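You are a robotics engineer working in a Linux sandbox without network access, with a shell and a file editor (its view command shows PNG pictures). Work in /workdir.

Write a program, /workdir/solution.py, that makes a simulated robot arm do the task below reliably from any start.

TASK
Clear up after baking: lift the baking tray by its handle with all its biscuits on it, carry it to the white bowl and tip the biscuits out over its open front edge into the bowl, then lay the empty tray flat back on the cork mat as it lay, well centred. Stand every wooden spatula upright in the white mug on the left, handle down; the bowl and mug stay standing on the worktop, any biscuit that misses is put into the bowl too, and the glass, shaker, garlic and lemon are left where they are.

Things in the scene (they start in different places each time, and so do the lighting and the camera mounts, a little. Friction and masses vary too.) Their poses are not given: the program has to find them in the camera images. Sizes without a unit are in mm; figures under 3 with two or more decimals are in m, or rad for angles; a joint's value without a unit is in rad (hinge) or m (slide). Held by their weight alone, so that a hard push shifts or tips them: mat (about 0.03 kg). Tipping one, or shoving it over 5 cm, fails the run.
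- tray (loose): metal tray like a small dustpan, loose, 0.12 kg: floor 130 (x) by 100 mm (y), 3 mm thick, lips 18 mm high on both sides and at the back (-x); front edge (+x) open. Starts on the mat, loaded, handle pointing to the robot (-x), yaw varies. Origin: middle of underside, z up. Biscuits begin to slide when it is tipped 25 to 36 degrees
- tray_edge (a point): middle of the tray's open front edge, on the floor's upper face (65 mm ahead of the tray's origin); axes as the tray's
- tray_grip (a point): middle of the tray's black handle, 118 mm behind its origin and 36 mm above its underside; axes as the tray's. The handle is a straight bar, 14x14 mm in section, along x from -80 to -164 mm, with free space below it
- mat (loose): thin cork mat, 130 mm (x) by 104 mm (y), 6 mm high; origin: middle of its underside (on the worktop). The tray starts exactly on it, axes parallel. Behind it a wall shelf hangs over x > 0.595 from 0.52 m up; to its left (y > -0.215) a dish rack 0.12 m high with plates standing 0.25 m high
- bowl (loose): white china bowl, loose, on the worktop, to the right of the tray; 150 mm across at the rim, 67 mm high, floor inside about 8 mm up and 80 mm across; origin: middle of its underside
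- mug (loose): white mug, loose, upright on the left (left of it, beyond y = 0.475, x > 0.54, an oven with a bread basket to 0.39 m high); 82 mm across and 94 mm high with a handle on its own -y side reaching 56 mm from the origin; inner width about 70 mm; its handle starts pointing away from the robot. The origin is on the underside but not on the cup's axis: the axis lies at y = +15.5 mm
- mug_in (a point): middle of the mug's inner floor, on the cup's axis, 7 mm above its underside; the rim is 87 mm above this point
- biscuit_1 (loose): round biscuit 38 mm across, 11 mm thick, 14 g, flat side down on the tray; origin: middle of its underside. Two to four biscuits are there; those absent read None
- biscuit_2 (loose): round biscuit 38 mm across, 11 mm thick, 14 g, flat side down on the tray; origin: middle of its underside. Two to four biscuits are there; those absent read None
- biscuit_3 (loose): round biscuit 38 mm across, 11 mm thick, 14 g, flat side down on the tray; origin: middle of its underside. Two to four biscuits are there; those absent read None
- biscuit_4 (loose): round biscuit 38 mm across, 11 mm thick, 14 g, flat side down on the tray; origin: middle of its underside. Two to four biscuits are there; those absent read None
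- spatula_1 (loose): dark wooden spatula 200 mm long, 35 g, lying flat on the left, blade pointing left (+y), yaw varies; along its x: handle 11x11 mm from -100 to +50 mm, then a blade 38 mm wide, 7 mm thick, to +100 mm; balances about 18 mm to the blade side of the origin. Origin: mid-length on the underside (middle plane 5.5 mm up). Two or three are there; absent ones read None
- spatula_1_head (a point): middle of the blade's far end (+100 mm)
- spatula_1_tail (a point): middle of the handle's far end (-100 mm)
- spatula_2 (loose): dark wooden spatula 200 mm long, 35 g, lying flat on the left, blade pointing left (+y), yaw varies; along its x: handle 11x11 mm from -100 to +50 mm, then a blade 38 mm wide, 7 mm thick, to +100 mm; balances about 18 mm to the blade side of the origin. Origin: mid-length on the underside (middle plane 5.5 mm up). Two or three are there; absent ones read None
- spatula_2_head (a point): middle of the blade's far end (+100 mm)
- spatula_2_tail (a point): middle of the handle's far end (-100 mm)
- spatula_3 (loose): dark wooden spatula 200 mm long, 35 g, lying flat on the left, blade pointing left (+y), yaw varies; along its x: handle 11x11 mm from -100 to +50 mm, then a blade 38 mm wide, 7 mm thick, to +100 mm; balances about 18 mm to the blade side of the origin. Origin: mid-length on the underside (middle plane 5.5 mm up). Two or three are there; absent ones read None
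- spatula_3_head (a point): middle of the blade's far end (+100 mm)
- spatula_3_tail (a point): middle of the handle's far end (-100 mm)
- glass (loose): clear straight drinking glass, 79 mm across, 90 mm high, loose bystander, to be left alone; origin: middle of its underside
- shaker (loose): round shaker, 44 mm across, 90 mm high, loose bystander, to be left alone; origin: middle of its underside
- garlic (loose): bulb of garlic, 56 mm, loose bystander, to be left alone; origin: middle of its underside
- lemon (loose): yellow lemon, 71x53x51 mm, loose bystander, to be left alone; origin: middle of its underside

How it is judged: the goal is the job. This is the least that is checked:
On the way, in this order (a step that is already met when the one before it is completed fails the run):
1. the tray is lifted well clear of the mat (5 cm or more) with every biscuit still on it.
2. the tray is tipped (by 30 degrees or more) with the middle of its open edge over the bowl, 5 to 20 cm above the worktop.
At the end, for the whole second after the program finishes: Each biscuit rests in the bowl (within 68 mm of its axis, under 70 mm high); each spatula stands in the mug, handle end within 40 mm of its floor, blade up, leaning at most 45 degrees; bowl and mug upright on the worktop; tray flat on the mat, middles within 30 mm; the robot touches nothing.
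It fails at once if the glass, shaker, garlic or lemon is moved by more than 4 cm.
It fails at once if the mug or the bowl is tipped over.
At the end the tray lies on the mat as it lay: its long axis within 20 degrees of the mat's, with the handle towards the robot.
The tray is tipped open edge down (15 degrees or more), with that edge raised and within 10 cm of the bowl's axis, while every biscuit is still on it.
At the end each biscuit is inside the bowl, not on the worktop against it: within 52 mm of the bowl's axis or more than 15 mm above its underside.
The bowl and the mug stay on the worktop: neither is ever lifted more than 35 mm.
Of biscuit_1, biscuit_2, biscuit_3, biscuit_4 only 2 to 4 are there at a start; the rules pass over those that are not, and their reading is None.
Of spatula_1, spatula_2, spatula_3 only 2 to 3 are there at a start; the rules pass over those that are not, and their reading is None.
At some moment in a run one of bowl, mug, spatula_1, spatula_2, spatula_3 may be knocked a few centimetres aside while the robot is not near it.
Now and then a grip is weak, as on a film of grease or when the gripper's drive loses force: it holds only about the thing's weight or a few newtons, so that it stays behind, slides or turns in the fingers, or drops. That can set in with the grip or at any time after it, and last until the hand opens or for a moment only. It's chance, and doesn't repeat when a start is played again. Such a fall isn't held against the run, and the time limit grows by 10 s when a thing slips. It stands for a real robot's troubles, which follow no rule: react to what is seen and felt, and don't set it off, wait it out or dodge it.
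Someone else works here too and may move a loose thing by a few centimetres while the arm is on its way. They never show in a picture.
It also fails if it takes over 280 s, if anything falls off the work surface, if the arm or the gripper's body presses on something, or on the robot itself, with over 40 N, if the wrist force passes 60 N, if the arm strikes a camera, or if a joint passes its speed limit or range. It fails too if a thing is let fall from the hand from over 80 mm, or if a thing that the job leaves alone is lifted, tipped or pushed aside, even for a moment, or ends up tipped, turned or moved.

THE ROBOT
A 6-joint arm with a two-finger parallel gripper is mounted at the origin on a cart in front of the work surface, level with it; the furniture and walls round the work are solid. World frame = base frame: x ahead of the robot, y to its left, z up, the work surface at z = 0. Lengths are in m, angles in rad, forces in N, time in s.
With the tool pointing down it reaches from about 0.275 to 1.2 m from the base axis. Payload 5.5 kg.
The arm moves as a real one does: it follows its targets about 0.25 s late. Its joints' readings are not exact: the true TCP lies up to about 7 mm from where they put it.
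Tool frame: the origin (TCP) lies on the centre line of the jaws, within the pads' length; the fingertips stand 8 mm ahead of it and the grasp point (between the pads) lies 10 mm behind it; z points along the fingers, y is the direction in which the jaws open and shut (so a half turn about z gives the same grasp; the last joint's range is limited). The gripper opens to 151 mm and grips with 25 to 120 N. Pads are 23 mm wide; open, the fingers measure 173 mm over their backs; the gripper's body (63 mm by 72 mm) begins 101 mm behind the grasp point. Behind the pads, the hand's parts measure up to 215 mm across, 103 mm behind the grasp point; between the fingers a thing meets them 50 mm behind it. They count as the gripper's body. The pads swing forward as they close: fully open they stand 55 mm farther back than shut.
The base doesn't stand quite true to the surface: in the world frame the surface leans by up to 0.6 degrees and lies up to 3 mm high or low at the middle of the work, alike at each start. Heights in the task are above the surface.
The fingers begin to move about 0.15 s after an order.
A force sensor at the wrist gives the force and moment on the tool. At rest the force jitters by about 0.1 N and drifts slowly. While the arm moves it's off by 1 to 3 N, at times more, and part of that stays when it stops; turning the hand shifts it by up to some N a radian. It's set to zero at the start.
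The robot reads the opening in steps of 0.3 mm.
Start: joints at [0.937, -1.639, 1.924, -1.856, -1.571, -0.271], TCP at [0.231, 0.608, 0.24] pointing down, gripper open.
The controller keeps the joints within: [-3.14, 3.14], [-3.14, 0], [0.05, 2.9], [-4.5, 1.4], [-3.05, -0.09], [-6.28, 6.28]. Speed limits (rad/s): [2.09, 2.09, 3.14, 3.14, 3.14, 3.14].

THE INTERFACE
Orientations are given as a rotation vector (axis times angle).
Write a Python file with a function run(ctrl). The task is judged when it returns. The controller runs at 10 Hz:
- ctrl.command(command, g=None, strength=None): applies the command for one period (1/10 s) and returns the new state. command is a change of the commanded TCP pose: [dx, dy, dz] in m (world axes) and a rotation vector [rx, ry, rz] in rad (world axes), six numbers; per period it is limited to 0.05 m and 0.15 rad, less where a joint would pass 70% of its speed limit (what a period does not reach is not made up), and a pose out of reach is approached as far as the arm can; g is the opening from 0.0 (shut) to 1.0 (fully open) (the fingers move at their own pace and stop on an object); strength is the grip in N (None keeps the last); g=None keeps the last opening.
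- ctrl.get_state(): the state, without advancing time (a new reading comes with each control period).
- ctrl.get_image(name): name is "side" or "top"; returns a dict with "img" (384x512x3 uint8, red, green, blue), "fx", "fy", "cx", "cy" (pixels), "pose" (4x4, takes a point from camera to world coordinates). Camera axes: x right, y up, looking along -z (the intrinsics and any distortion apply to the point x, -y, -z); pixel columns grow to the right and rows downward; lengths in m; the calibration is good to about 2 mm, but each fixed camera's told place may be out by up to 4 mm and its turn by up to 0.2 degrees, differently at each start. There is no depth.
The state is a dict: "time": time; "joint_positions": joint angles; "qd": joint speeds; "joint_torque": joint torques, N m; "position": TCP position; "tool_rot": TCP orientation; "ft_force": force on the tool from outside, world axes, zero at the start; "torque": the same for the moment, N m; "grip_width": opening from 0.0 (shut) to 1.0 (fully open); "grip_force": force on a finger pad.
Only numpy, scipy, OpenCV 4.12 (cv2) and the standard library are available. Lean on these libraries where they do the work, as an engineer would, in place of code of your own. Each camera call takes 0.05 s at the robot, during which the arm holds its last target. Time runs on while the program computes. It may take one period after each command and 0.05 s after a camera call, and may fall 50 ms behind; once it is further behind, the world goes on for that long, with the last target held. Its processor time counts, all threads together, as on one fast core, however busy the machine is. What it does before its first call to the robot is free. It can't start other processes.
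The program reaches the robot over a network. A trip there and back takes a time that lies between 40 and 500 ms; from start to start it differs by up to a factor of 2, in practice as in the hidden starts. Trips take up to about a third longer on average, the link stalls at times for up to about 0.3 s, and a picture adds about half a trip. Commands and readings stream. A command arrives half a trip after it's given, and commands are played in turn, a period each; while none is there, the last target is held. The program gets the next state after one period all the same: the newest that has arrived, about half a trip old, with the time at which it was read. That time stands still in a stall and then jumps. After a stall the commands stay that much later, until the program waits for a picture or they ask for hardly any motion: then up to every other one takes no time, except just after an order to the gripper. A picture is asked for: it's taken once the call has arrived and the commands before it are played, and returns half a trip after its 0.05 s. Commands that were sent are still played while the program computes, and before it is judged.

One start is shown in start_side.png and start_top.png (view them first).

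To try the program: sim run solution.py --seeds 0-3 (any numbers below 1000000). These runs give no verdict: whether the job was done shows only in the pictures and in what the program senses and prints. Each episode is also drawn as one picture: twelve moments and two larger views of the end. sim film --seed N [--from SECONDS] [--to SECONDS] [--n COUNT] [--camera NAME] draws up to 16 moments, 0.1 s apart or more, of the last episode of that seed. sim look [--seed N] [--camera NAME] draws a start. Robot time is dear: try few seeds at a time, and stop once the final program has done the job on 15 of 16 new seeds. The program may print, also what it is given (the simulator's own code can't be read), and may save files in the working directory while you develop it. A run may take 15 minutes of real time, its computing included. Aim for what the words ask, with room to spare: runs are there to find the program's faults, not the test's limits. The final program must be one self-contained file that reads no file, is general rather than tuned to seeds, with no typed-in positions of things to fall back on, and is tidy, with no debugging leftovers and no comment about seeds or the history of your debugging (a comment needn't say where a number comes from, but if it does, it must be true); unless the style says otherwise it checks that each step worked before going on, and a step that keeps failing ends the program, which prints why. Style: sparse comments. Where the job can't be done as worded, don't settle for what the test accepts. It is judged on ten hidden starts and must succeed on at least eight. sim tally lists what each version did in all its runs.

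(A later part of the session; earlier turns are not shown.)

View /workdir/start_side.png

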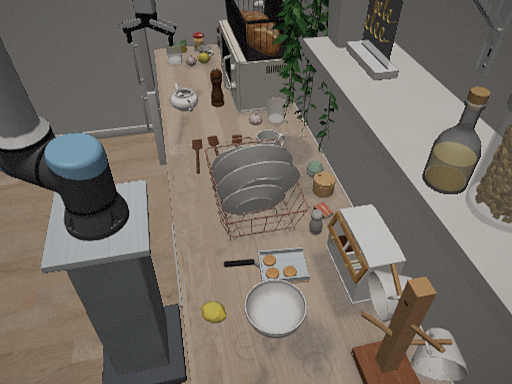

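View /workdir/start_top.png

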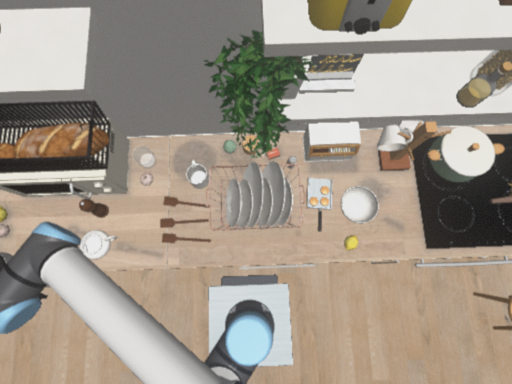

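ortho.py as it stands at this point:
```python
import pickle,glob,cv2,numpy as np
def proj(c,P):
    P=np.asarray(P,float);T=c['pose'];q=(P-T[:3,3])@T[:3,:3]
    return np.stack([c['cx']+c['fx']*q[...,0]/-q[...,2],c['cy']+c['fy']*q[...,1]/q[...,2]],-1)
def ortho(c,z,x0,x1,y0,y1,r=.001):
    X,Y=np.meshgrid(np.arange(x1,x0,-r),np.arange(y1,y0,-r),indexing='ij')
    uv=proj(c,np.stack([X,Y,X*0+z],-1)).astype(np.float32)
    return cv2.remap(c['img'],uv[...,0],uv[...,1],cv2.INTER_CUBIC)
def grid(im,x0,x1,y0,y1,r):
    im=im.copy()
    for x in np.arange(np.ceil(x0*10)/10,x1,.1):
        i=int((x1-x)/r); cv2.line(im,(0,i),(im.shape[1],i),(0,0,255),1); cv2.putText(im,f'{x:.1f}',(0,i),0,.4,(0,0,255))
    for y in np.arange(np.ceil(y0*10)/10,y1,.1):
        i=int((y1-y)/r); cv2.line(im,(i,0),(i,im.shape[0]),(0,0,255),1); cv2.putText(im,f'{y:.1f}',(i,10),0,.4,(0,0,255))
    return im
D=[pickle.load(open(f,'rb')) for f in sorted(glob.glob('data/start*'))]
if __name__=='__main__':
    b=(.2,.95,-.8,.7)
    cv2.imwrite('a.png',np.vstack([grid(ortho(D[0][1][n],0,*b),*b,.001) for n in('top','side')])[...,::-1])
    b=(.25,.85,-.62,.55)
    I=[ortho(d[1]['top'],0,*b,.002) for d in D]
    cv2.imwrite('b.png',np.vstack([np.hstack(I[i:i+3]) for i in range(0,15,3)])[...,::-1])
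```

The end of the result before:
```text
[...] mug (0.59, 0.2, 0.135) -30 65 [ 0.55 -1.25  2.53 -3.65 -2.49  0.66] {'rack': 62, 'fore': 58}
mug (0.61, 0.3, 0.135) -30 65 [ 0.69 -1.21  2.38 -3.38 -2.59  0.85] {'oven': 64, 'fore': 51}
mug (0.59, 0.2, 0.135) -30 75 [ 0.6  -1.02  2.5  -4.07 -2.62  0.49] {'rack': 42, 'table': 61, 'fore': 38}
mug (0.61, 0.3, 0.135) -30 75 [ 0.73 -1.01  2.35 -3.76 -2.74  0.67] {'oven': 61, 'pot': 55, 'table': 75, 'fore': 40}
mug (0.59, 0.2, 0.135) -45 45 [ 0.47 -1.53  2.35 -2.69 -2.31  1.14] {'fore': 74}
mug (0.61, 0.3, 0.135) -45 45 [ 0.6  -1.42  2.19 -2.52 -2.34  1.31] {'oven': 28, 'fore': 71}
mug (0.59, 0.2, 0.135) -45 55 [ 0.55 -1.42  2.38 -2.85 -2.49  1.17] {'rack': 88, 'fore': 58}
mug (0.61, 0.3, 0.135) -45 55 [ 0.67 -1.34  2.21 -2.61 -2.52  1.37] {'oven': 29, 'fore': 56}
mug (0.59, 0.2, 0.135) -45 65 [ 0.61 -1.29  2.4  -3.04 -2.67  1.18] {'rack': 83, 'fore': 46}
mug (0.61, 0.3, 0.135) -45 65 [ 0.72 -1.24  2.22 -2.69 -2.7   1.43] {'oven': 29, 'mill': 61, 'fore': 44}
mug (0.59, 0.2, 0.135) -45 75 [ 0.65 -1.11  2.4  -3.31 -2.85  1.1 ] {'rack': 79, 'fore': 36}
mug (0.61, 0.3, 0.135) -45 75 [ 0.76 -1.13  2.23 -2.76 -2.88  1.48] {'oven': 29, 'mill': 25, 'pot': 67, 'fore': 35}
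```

```bash
cd /workdir; cat > feat.py <<'E'
from ortho import *
def feats(c):
    im=c['img'].astype(np.float32)+4
    ref=np.median(ortho(dict(c,img=im),0,.24,.36,-.65,.5,.005).reshape(-1,3),0)
    l=np.log(im/ref); return np.dstack([l[...,1],l[...,2]-l[...,0],l[...,1]-(l[...,0]+l[...,2])/2])
rows=[]
for k in (1,8,10):
  for n in('top','side'):
    c=D[k][1][n]; f=feats(c); o=ortho(dict(c,img=f),0,.28,.75,-.62,.45,.002)
    rows.append(np.hstack([np.clip(128+o[...,0]*128,0,255),np.clip(128+o[...,1]*200,0,255),np.clip(128+o[...,2]*600,0,255)]))
cv2.imwrite('a.png',np.vstack(rows).astype(np.uint8))
I=[np.hstack([ortho(d[1][n],.094,.5,.72,.12,.38,.001) for n in('top','side')]) for d in D]
cv2.imwrite('b.png',np.vstack([np.hstack(I[i:i+3]) for i in range(0,15,3)])[...,::-1])
E
python3 feat.py
```

View /workdir/a.png

View /workdir/b.png

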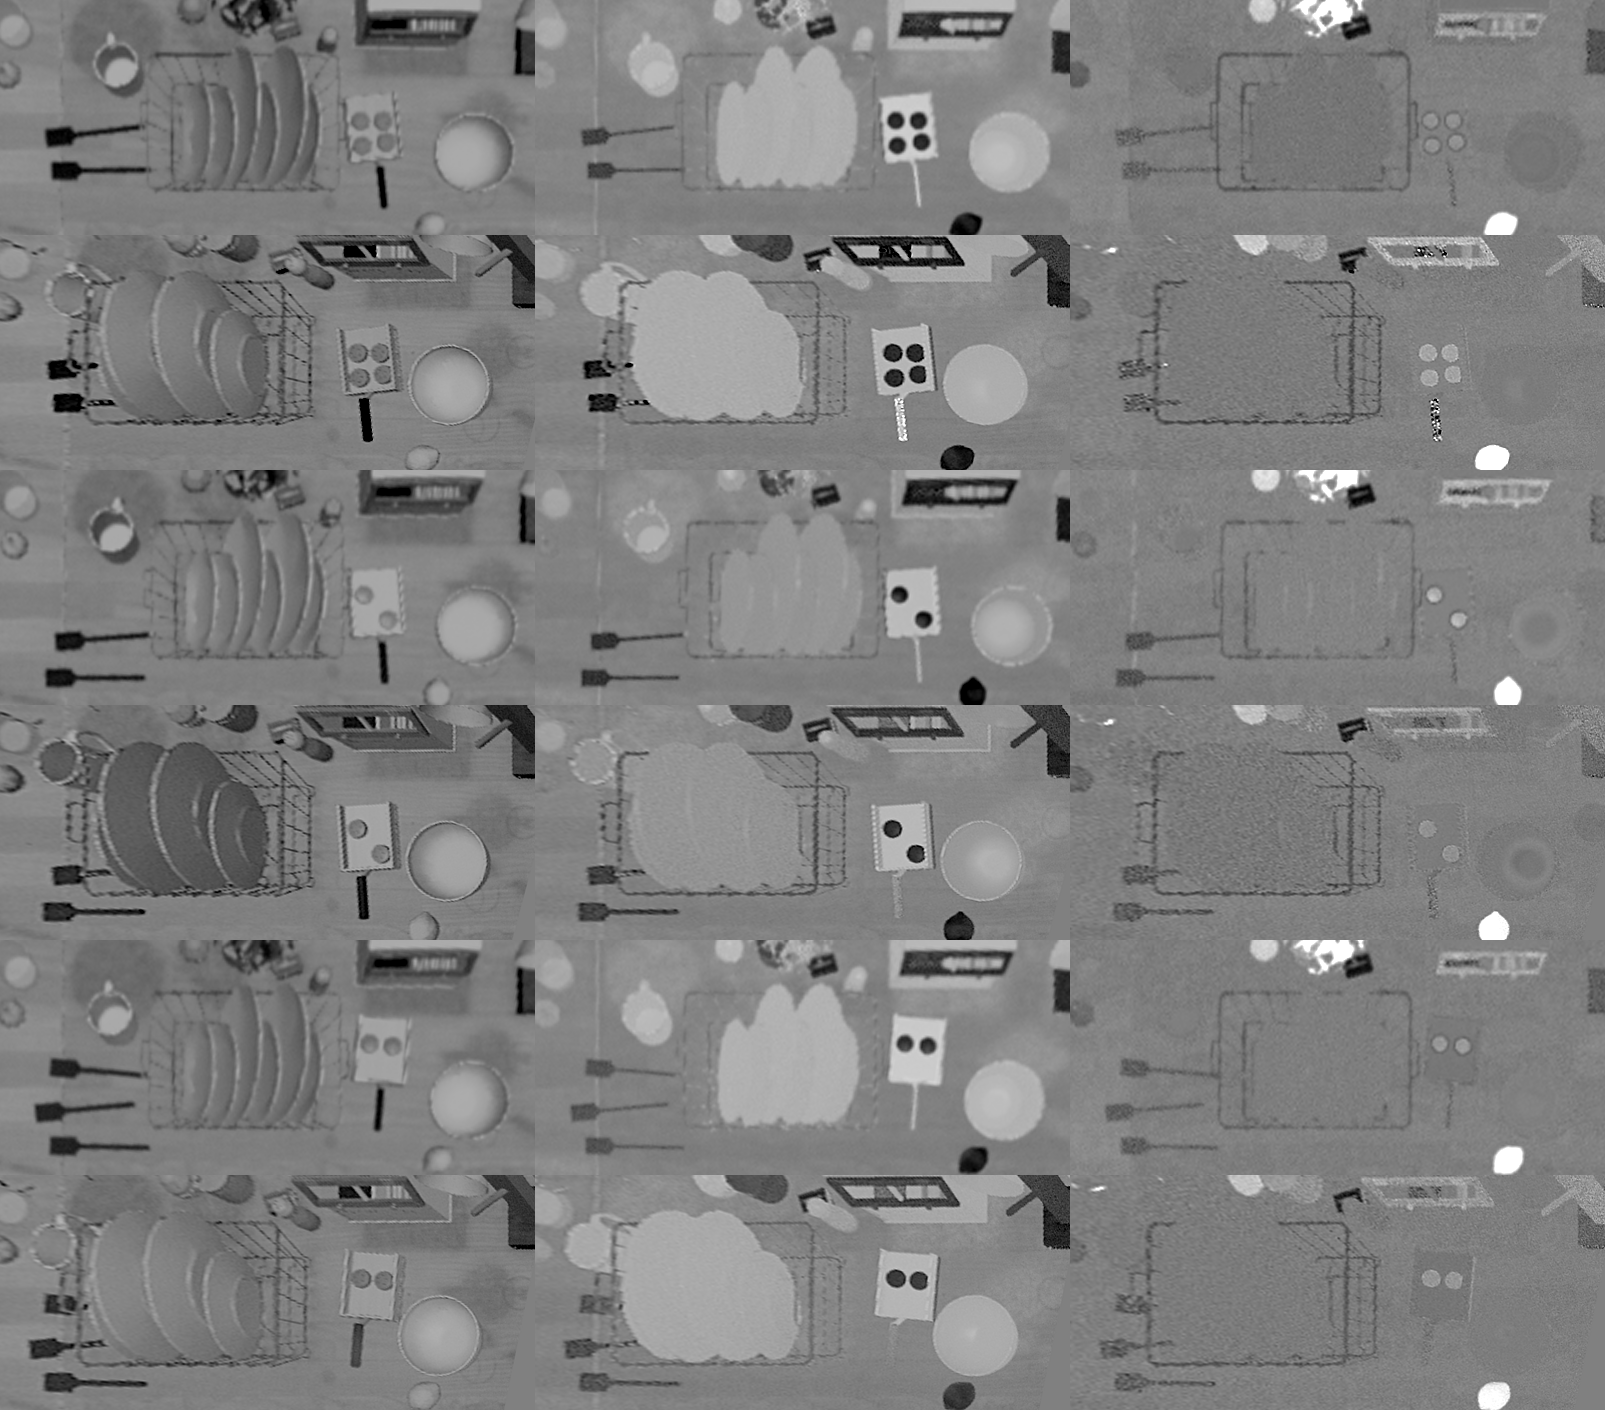

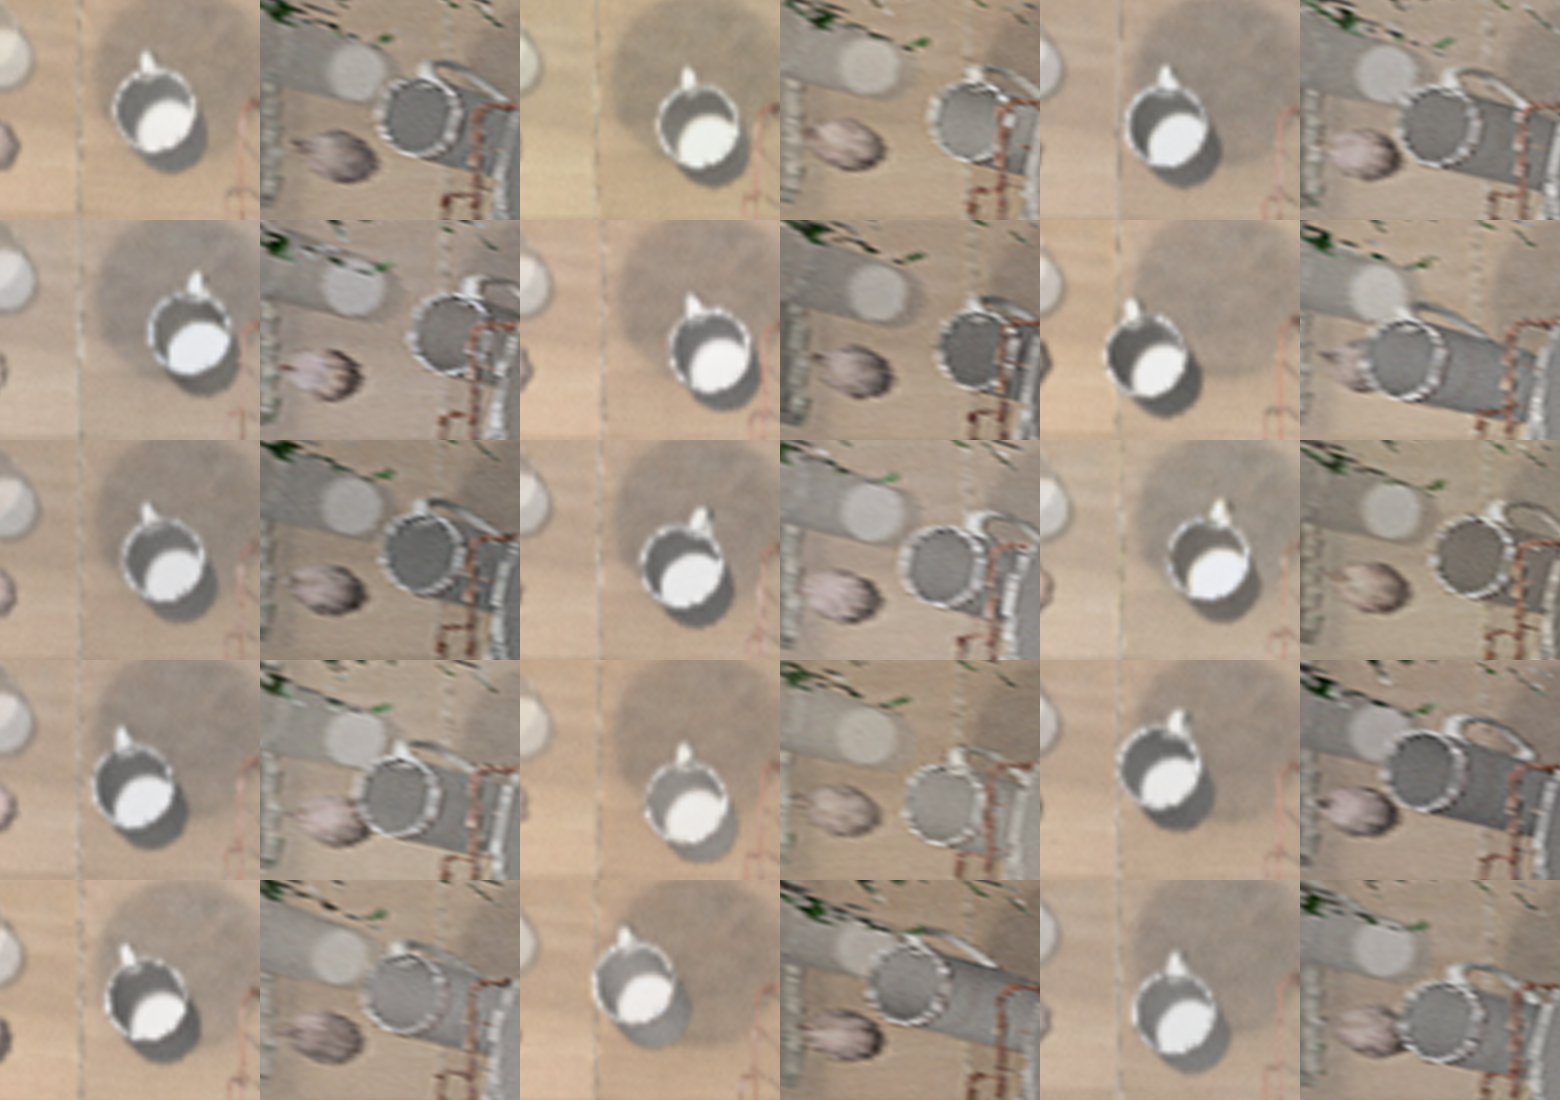

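```bash
cd /workdir; cat > p1_base.py <<'E'
"""Tip the biscuits from the tray into the bowl, and stand the spatulas in the mug."""
import cv2
import numpy as np
from scipy import ndimage, optimize
from scipy.spatial.transform import Rotation, Slerp

cv2.setNumThreads(1)
X, Y, Z = np.eye(3)
DEG = np.pi / 180
PERIOD = 0.1


class Failure(Exception):
    pass


# ---------------------------------------------------------------- geometry

def pose(position=(0, 0, 0), yaw=0.0, pitch=0.0, roll=0.0):
    T = np.eye(4)
    T[:3, :3] = Rotation.from_euler("ZYX", [yaw, pitch, roll]).as_matrix()
    T[:3, 3] = position
    return T


def hand_pose(position, yaw, tilt):
    """Fingers down, then swung by tilt towards the heading yaw; the jaws open across that heading."""
    return pose(position, yaw, -tilt, np.pi)


def shifted(T, offset):
    T = T.copy()
    T[:3, 3] += offset
    return T


def apply(T, points):
    return np.asarray(points) @ np.swapaxes(T[..., :3, :3], -1, -2) + (T[:3, 3] if T.ndim == 2 else T[:, None, :3, 3])


def heading(angle):
    angle = np.asarray(angle, float)
    return np.stack([np.cos(angle), np.sin(angle), 0 * angle], -1)


def yaw_of(T):
    return np.arctan2(T[1, 0], T[0, 0])


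def turn_between(A, B):
    return Rotation.from_matrix(B[:3, :3] @ A[:3, :3].T).as_rotvec()


def distance(a, b):
    return np.linalg.norm(np.asarray(a)[:2] - np.asarray(b)[:2])


def box(xs, ys, zs):
    return np.array([(x, y, z) for x in xs for y in ys for z in zs])


# ---------------------------------------------------------------- arm

SHOULDER, UPPER_ARM, FOREARM, WRIST_SIDE, WRIST_DROP, WRIST_TO_TCP = 0.181, 0.613, 0.571, 0.174, 0.12, 0.391
JOINT_LOW = np.array([-3.14, -3.14, 0.05, -4.5, -3.05, -6.28])
JOINT_HIGH = np.array([3.14, 0, 2.9, 1.4, -0.09, 6.28])
JOINT_SPEED = np.array([2.09, 2.09, 3.14, 3.14, 3.14, 3.14])
MAX_OPENING = 0.151
FIXTURES = [((0.54, 0.475, 0), (1, 1, 0.39)),  # oven
            ((0.595, -1, 0.52), (1, 0.1, 0.7)),  # shelf
            ((0.37, -0.215, 0), (0.63, 0.15, 0.12)),  # dish rack
            ((0.38, -0.17, 0), (0.6, 0.08, 0.25)),  # plates
            ((0.65, -0.5, 0), (0.8, -0.25, 0.15)),  # bread bin
            ((0.27, 0.52, 0), (0.5, 0.68, 0.17))]  # teapot and pepper mill


def joints_for(T):
    tool = T[:3, 2]
    wrist = T[:3, 3] - WRIST_TO_TCP * tool
    q1 = np.arctan2(wrist[1], wrist[0]) - np.arcsin(min(1, WRIST_SIDE / np.hypot(*wrist[:2])))
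    out, side = heading(q1), heading(q1 + np.pi / 2)
    link = np.cross(tool, side)
    link /= np.linalg.norm(link)
    reach = wrist - WRIST_DROP * link - SHOULDER * Z
    r, h = reach @ out, reach[2]
    q3 = np.arccos(np.clip((r * r + h * h - UPPER_ARM ** 2 - FOREARM ** 2) / (2 * UPPER_ARM * FOREARM), -1, 1))
    q2 = np.arctan2(-h, r) - np.arctan2(FOREARM * np.sin(q3), UPPER_ARM + FOREARM * np.cos(q3))
    q4 = np.arctan2(-link[2], link @ out) - np.pi / 2 - q2 - q3
    q6 = np.arctan2(T[:3, 0] @ np.cross(tool, link), T[:3, 0] @ link)
    return np.array([q1, q2, q3, q4, -np.arccos(tool @ side), q6])


def capsules(T):
    """The arm from shoulder to fingertips as (end, end, radius), with the TCP at T."""
    q = joints_for(T)
    out, side = heading(q[0]), heading(q[0] + np.pi / 2)
    upper, fore, link = (np.cos(a) * out - np.sin(a) * Z for a in np.cumsum(q[1:4]) + (0, 0, np.pi / 2))
    shoulder = SHOULDER * Z
    elbow = shoulder + UPPER_ARM * upper
    wrist1 = elbow + FOREARM * fore
    tcp, jaw, tool = T[:3, 3], T[:3, 1], T[:3, 2]
    wrist2 = tcp - WRIST_TO_TCP * tool
    return [(shoulder + 0.176 * side, elbow + 0.176 * side, 0.06),
            (elbow + 0.03 * side, elbow + 0.19 * side, 0.065),
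            (elbow + 0.039 * side, wrist1 + 0.039 * side, 0.047),
            (wrist1 + 0.01 * side, wrist1 + 0.17 * side, 0.047),
            (wrist2 - 0.15 * link, wrist2 + 0.01 * link, 0.047),
            (wrist2 - 0.01 * tool, tcp - 0.14 * tool, 0.047),
            (tcp - 0.11 * tool - 0.035 * jaw, tcp - 0.11 * tool + 0.035 * jaw, 0.025),
            (tcp - 0.09 * tool - 0.04 * jaw, tcp - 0.005 * tool - 0.012 * jaw, 0.012),
            (tcp - 0.09 * tool + 0.04 * jaw, tcp - 0.005 * tool + 0.012 * jaw, 0.012)]


def clearance(T):
    """Gap between the arm and the fixtures; negative also when a joint is near its limit."""
    q = joints_for(T)
    if np.any(q < JOINT_LOW + 0.05) or np.any(q > JOINT_HIGH - 0.05):
        return -1.0
    low, high = np.array(FIXTURES).transpose(1, 0, 2)[:, :, None]
    gaps = []
    for a, b, radius in capsules(T)[2:]:
        points = np.linspace(a, b, 12)
        gaps.append(np.linalg.norm(np.maximum(np.maximum(low - points, points - high), 0), axis=-1).min() - radius)
    return min(gaps)


class Arm:
    def __init__(self, ctrl):
        self.ctrl = ctrl
        self.state = ctrl.get_state()
        self.target = self.measured()

    def measured(self):
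        T = pose(self.state["position"])
        T[:3, :3] = Rotation.from_rotvec(np.array(self.state["tool_rot"])).as_matrix()
        return T

    @property
    def opening(self):
        return self.state["grip_width"] * MAX_OPENING

    @property
    def force(self):
        return np.array(self.state["ft_force"])

    def step(self, T=None, **grip):
        T = self.target if T is None else T
        self.state = self.ctrl.command(np.r_[T[:3, 3] - self.target[:3, 3], turn_between(self.target, T)], **grip)
        self.target = T

    def wait(self, seconds):
        for _ in range(round(seconds / PERIOD)):
            self.step()

    def settle(self):
        for _ in range(25):
            self.step()
            T = self.measured()
            if (np.linalg.norm(T[:3, 3] - self.target[:3, 3]) < 0.001
                    and np.linalg.norm(turn_between(T, self.target)) < 0.004):
                return

    def path(self, waypoints, speed, turn_rate):
        """One pose per period through the waypoints, eased at both ends and rounded at the corners."""
        knots = np.array([self.target, *waypoints])
        times = [0.0]
        for A, B in zip(knots, knots[1:]):
            swing = (joints_for(B) - joints_for(A) + np.pi) % (2 * np.pi) - np.pi
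            times.append(times[-1] + max(np.linalg.norm(B[:3, 3] - A[:3, 3]) / speed,
                                         np.linalg.norm(turn_between(A, B)) / turn_rate,
                                         np.max(np.abs(swing) / (0.35 * JOINT_SPEED)), PERIOD))
        t = np.clip(np.arange(-2, times[-1] / PERIOD + 3) * PERIOD, 0, times[-1])
        raw = np.tile(np.eye(4), (len(t), 1, 1))
        raw[:, :3, :3] = Slerp(times, Rotation.from_matrix(knots[:, :3, :3]))(t).as_matrix()
        raw[:, :3, 3] = np.array([np.interp(t, times, p) for p in knots[:, :3, 3].T]).T
        smooth = ndimage.uniform_filter1d(raw, 5, axis=0, mode="nearest")
        smooth[:, :3, :3] = Rotation.from_matrix(smooth[:, :3, :3]).as_matrix()
        return smooth[1:]

    def move(self, *waypoints, speed=0.25, turn_rate=0.8, stop=None):
        """Returns False if stop() ended the move early."""
        for T in self.path(waypoints, speed, turn_rate):
            self.step(T)
            if stop and stop():
                return False
        self.settle()
        return True

    def feel(self, direction, travel, speed, threshold):
        """Creep along direction until resisted; return to where that began. False if nothing was met."""
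        self.wait(0.2)
        start, rest, free = self.target, self.force, self.measured()
        for k in range(1, round(travel / speed / PERIOD) + 9):
            self.step(shifted(start, direction * min(travel, k * speed * PERIOD)))
            if (rest - self.force) @ direction > threshold:
                self.step(shifted(start, direction * ((free[:3, 3] - start[:3, 3]) @ direction)))
                return True
            free = self.measured()
        return False

    def set_jaws(self, opening, strength=None):
        self.step(g=opening / MAX_OPENING, strength=strength)

    def jaws(self, opening, strength=None):
        """Open or close, and wait until the fingers have arrived or stopped on something."""
        self.set_jaws(opening, strength)
        before = self.opening
        still = 0
        for k in range(30):
            last, stamp = self.opening, self.state["time"]
            self.step()
            if self.state["time"] > stamp:
                still = still + 1 if abs(self.opening - last) < 0.0004 else 0
            if abs(self.opening - opening) < 0.002 or (still >= 2 and (k > 12 or abs(self.opening - before) > 0.002)):
                return


# ---------------------------------------------------------------- vision

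class View:
    """One picture, as colour features relative to the worktop, with the arm masked out."""

    def __init__(self, shot, hand, offset=0.0):
        self.T = shifted(np.array(shot["pose"], float), offset)
        self.focal = np.array([shot["fx"], -shot["fy"]])
        self.centre = np.array([shot["cx"], shot["cy"]])
        self.free = np.ones(shot["img"].shape[:2], np.float32)
        for a, b, radius in capsules(hand):
            for point in np.linspace(a, b, 24):
                depth = (self.T[:3, 3] - point) @ self.T[:3, 2]
                size = 1.1 * (radius + 0.004) * self.focal[0] / depth
                cv2.circle(self.free, tuple(int(round(v)) for v in self.project(point)), int(round(size)), 0, -1)
        log = np.log(shot["img"].astype(np.float32) + 4)
        strip = self.project(box(np.linspace(0.24, 0.36, 12), np.linspace(-0.6, 0.5, 60), [0]))
        strip = strip[self.sample(self.free, strip) > 0.99]
        red, green, blue = (c - np.median(self.sample(c, strip)) for c in cv2.split(log))
        self.light, self.cool, self.green = green, blue - red, green - (red + blue) / 2
        self.dark = -green
        self.brown = np.minimum(-0.7 * green, -2 * self.cool)

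    def project(self, points):
        local = (points - self.T[:3, 3]) @ self.T[:3, :3]
        return self.centre + self.focal * local[..., :2] / -local[..., 2:]

    def on_plane(self, pixels, z):
        pixels = np.asarray(pixels, float)
        rays = np.concatenate([(pixels - self.centre) / self.focal, -np.ones_like(pixels[..., :1])], -1)
        rays = rays @ self.T[:3, :3].T
        return self.T[:3, 3] + rays * (z - self.T[2, 3]) / rays[..., 2:]

    @staticmethod
    def sample(image, pixels):
        return ndimage.map_coordinates(image, [pixels[..., 1], pixels[..., 0]], order=1)

    def plan(self, image, region, z, cell=0.002):
        """The image redrawn on the level plane at z, and the world point of each cell."""
        (x0, x1), (y0, y1) = region
        points = np.stack(np.meshgrid(np.arange(x0, x1, cell), np.arange(y0, y1, cell), [z], indexing="ij"), -1)[:, :, 0]
        return cv2.remap(image, self.project(points).astype(np.float32), None, cv2.INTER_LINEAR), points


def solid(corners, feature, contrast):
    """Edge probes round the silhouette of a convex part that stands out in the named feature."""
    def probes(view, T):
        pixels = view.project(apply(T, corners))
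        hull = cv2.convexHull(pixels.astype(np.float32), returnPoints=False)[:, 0]
        points, normals = [], []
        for i, j in zip(hull, np.roll(hull, -1)):
            edge = pixels[j] - pixels[i]
            length = np.linalg.norm(edge)
            count = int(length / 2 + 0.5)
            for t in (np.arange(count) + 0.5) / max(count, 1):
                points.append(corners[i] + t * (corners[j] - corners[i]))
                normals.append(np.array([edge[1], -edge[0]]) / length)
        return np.array(points), np.array(normals), getattr(view, feature), contrast
    return probes


def circle(radius, z, feature, contrast, side=1):
    """Edge probes round a level circle; the feature is higher inside it (side 1) or outside it (side -1)."""
    def probes(view, T):
        angles = np.arange(48) * np.pi / 24
        points = radius * heading(angles) + z * Z
        pixels = view.project(apply(T, points))
        edge = np.roll(pixels, -1, 0) - np.roll(pixels, 1, 0)
        normals = edge[:, ::-1] * (-side, side) / np.linalg.norm(edge, axis=1, keepdims=True)
        return points, normals, getattr(view, feature), contrast
    return probes


def scorer(views, model, T, reach=1.2):
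    """A function that rates poses near T by how well the model's edges show (at most 1)."""
    probes = [(view, *part(view, T)) for view in views for part in model]

    def score(poses):
        total = seen = count = 0
        for view, points, normals, image, contrast in probes:
            pixels = view.project(apply(poses, points))
            step = view.sample(image, pixels - reach * normals) - view.sample(image, pixels + reach * normals)
            free = view.sample(view.free, pixels)
            total += (np.maximum(np.tanh(step / contrast), -0.2) * free).sum(-1)
            seen += free.sum(-1)
            count += len(points)
        return total / np.maximum(seen, 0.35 * count)
    return score


def fit(views, model, T, spread, reaches=(2.5, 1.2)):
    """Best pose within spread (x, y, z, yaw, pitch, roll) of T, and its score."""
    spread = np.r_[spread, np.zeros(6 - len(spread))]
    active = np.flatnonzero(spread)

    def poses(values):
        change = np.zeros((values.shape[1], 6))
        change[:, active] = values.T
        out = np.tile(T, (len(change), 1, 1))
        out[:, :3, 3] += change[:, :3]
        out[:, :3, :3] = T[:3, :3] @ Rotation.from_euler("ZYX", change[:, 3:]).as_matrix()
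        return out

    for reach in reaches:
        score = scorer(views, model, T, reach)
        best = optimize.differential_evolution(
            lambda values: -score(poses(values)), np.c_[-spread[active], spread[active]], x0=0 * spread[active],
            popsize=8, maxiter=5 * len(active) + 2, tol=0.002, polish=False, vectorized=True, updating="deferred", seed=0)
        T = poses(best.x[:, None])[0]
        spread = np.minimum(spread, [0.005, 0.005, 0.005, 0.06, 0.08, 0.08])
    return T, -best.fun


TRAY_PAN = np.vstack([box((-0.065, 0.065), (-0.051, 0.051), (0, 0.003)), box((-0.066, 0.058), (-0.052, 0.052), [0.018])])
TRAY_HANDLE = box((-0.164, -0.08), (-0.007, 0.007), (0.029, 0.043))
TRAY = [solid(TRAY_PAN, "cool", 0.25), solid(TRAY_HANDLE, "dark", 0.8)]
SPATULA = [solid(box((-0.1, 0.05), (-0.0055, 0.0055), (0, 0.011)), "brown", 0.4),
           solid(box((0.05, 0.1), (-0.019, 0.019), (0.002, 0.009)), "brown", 0.4)]
BOWL = [circle(0.0755, 0.066, "cool", 0.2), circle(0.0755, 0.066, "light", 0.3)]
MUG = [circle(0.0415, 0.093, "light", 0.3), circle(0.035, 0.093, "light", 0.3, -1), circle(0.0415, 0.093, "cool", 0.2)]
MAT_HEIGHT = 0.006
RIGHT = ((0.23, 0.65), (-0.68, -0.2))
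LEFT = ((0.23, 0.76), (0.08, 0.52))


def find_round(views, model, region):
    (x0, x1), (y0, y1) = region
    spots = box(np.arange(x0, x1, 0.006), np.arange(y0, y1, 0.006), [0])
    poses = np.tile(np.eye(4), (len(spots), 1, 1))
    poses[:, :3, 3] = spots
    best = poses[np.argmax(scorer(views, model, pose(spots.mean(0)), 1.5)(poses))]
    return fit(views, model, best, (0.006, 0.006), reaches=[1.2])


def blobs(mask, points, least):
    """World points of each connected patch of at least that many cells, largest first."""
    labels, count = ndimage.label(mask)
    return sorted((p for p in (points[labels == k + 1] for k in range(count)) if len(p) >= least), key=len, reverse=True)


def find_flat_tray(top):
    dark, points = top.plan(top.dark * top.free, RIGHT, MAT_HEIGHT + 0.036)
    found = []
    for patch in blobs(dark > 0.55, points, 100):
        centre = patch.mean(0)
        axis = np.linalg.eigh(np.cov(patch[:, :2].T))[1][:, 1]
        axis *= np.sign(axis[0])
        guess = pose(centre, np.arctan2(axis[1], axis[0])) @ pose((0.122, 0, -0.036))
        found.append(fit([top], TRAY, guess, (0.015, 0.015, 0, 0.12)))
    return max(found, key=lambda f: f[1], default=(None, 0))


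def find_lying_spatulas(top):
    brown, points = top.plan(top.brown * top.free, LEFT, 0.006)
    cores = ndimage.distance_transform_edt(brown > 0.3) > 6
    found = []
    for patch in blobs(cores, points, 5):
        guesses = [pose(patch.mean(0) * (1, 1, 0), a) @ pose((-0.075, 0, 0)) for a in np.arange(120) * 3 * DEG]
        spine = np.linspace((-0.095, 0, 0.006), (0.04, 0, 0.006), 20)
        along = top.sample(top.brown, top.project(apply(np.array(guesses), spine)))
        T, score = fit([top], SPATULA, guesses[np.argmax(np.clip(along, 0, 0.4).sum(1))], (0.008, 0.008, 0, 0.06))
        found.append((T, score))
    return found
E
cat > t1.py <<'E'
from ortho import D
from p1_base import *
import time
np.set_printoptions(precision=1,suppress=True,linewidth=200)
for s,d,d2 in D:
    H=pose(s['position']);H[:3,:3]=Rotation.from_rotvec(s['tool_rot']).as_matrix()
    t0=time.time();top,side=View(d['top'],H),View(d['side'],H);t1=time.time()
    f=lambda r:f"({r[0][0,3]*1e3:.0f},{r[0][1,3]*1e3:.0f},{yaw_of(r[0])/DEG:.1f}|{r[1]:.2f})"
    tr=find_flat_tray(top);tr2=fit([side],TRAY,tr[0],(.015,.015,0,.06));t2=time.time()
    b=find_round([top],BOWL,((.33,.58),(-.62,-.35)));b2=fit([side],BOWL,b[0],(.015,.015));t3=time.time()
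    m=find_round([top],MUG,((.5,.72),(.15,.38)));m2=fit([side],MUG,m[0],(.015,.02));t4=time.time()
    sp=find_lying_spatulas(top);t5=time.time()
    print('T',f(tr),f(tr2),'B',f(b),f(b2),'M',f(m),f(m2),*map(f,sp))
print(np.diff([t0,t1,t2,t3,t4,t5])*1000)
E
python3 t1.py
```

```text
T (508,-310,-7.1|0.75) (504,-307,-6.5|0.63) B (471,-457,0.0|0.48) (468,-452,0.0|0.59) M (613,227,0.0|0.46) (605,229,0.0|0.36) (341,257,97.4|0.75) (492,258,97.6|0.73) (418,260,86.3|0.76)
T (493,-293,5.2|0.77) (499,-297,6.3|0.80) B (437,-476,0.0|0.47) (440,-481,0.0|0.63) M (597,203,0.0|0.49) (602,197,0.0|0.32) (485,257,96.9|0.66) (410,246,90.8|0.71)
T (522,-301,-5.7|0.74) (526,-306,-5.1|0.65) B (431,-453,0.0|0.50) (436,-458,0.0|0.60) M (597,256,0.0|0.47) (596,241,0.0|0.31) (334,296,83.2|0.76) (483,268,93.3|0.72)
T (516,-299,-3.5|0.77) (517,-295,-2.4|0.79) B (416,-461,0.0|0.43) (416,-456,0.0|0.62) M (610,192,0.0|0.45) (609,197,0.0|0.35) (487,256,95.6|0.73) (337,258,90.0|0.76)
T (467,-315,0.8|0.75) (469,-311,1.4|0.69) B (434,-469,0.0|0.48) (435,-463,0.0|0.56) M (593,192,0.0|0.47) (595,191,0.0|0.37) (488,283,93.3|0.74) (336,272,94.7|0.75) (413,248,95.2|0.75)
T (482,-309,-5.8|0.79) (481,-302,-4.9|0.71) B (438,-464,0.0|0.42) (436,-459,0.0|0.57) M (588,278,0.0|0.44) (580,286,0.0|0.27) (342,264,91.5|0.77) (418,265,86.7|0.78)
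T (499,-309,-1.7|0.69) (503,-301,-1.2|0.77) B (410,-462,0.0|0.49) (412,-453,0.0|0.57) M (603,218,0.0|0.45) (608,226,0.0|0.41) (336,269,97.8|0.67) (484,289,85.6|0.66) (413,259,97.7|0.67)
T (504,-298,-4.4|0.75) (503,-292,-3.2|0.73) B (433,-460,0.0|0.50) (431,-453,0.0|0.61) M (597,220,0.0|0.45) (594,224,0.0|0.40) (485,287,97.7|0.75) (336,248,80.5|0.76) (412,246,94.7|0.76)
T (483,-300,3.1|0.74) (485,-295,4.3|0.72) B (428,-482,0.0|0.34) (429,-476,0.0|0.61) M (604,213,0.0|0.44) (603,205,0.0|0.33) (414,237,94.1|0.72) (335,257,90.1|0.79)
T (525,-310,3.4|0.72) (519,-305,4.3|0.63) B (456,-472,0.0|0.47) (448,-467,0.0|0.58) M (597,250,0.0|0.43) (586,240,0.0|0.31) (493,243,92.3|0.70) (341,243,94.8|0.77)
T (528,-309,-5.2|0.79) (527,-303,-4.5|0.67) B (420,-468,0.0|0.50) (419,-462,0.0|0.56) M (580,216,0.0|0.41) (577,223,0.0|0.36) (487,247,85.1|0.54) (337,249,88.8|0.60) (413,277,95.5|0.61)
T (477,-294,-5.0|0.77) (477,-291,-3.5|0.79) B (445,-459,0.0|0.49) (446,-456,0.0|0.59) M (617,262,0.0|0.45) (614,261,0.0|0.47) (486,285,86.4|0.76) (336,286,94.6|0.76) (411,277,98.7|0.74)
T (522,-298,-6.0|0.73) (531,-292,-5.5|0.70) B (418,-462,0.0|0.51) (424,-458,0.0|0.55) M (604,236,0.0|0.43) (611,246,0.0|0.23) (483,282,92.9|0.73) (405,284,80.6|0.76)
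T (518,-304,4.8|0.81) (518,-308,5.5|0.81) B (410,-458,0.0|0.50) (410,-460,0.0|0.65) M (619,269,0.0|0.44) (614,256,0.0|0.35) (482,291,84.4|0.74) (337,263,83.8|0.75) (411,286,86.3|0.76)
T (528,-297,-3.7|0.74) (519,-296,-3.1|0.83) B (410,-470,0.0|0.46) (401,-468,0.0|0.59) M (591,248,0.0|0.43) (583,237,0.0|0.25) (495,267,92.2|0.69) (344,242,86.5|0.69) (416,297,89.1|0.70)
T (511,-297,-6.5|0.66) (509,-296,-5.9|0.77) B (427,-470,0.0|0.49) (426,-467,0.0|0.61) M (587,264,0.0|0.43) (583,251,0.0|0.26) (489,243,84.2|0.60) (337,249,87.2|0.65) (410,259,88.5|0.66)
[ 19.  186.9  95.3 124.2 125.5]
```

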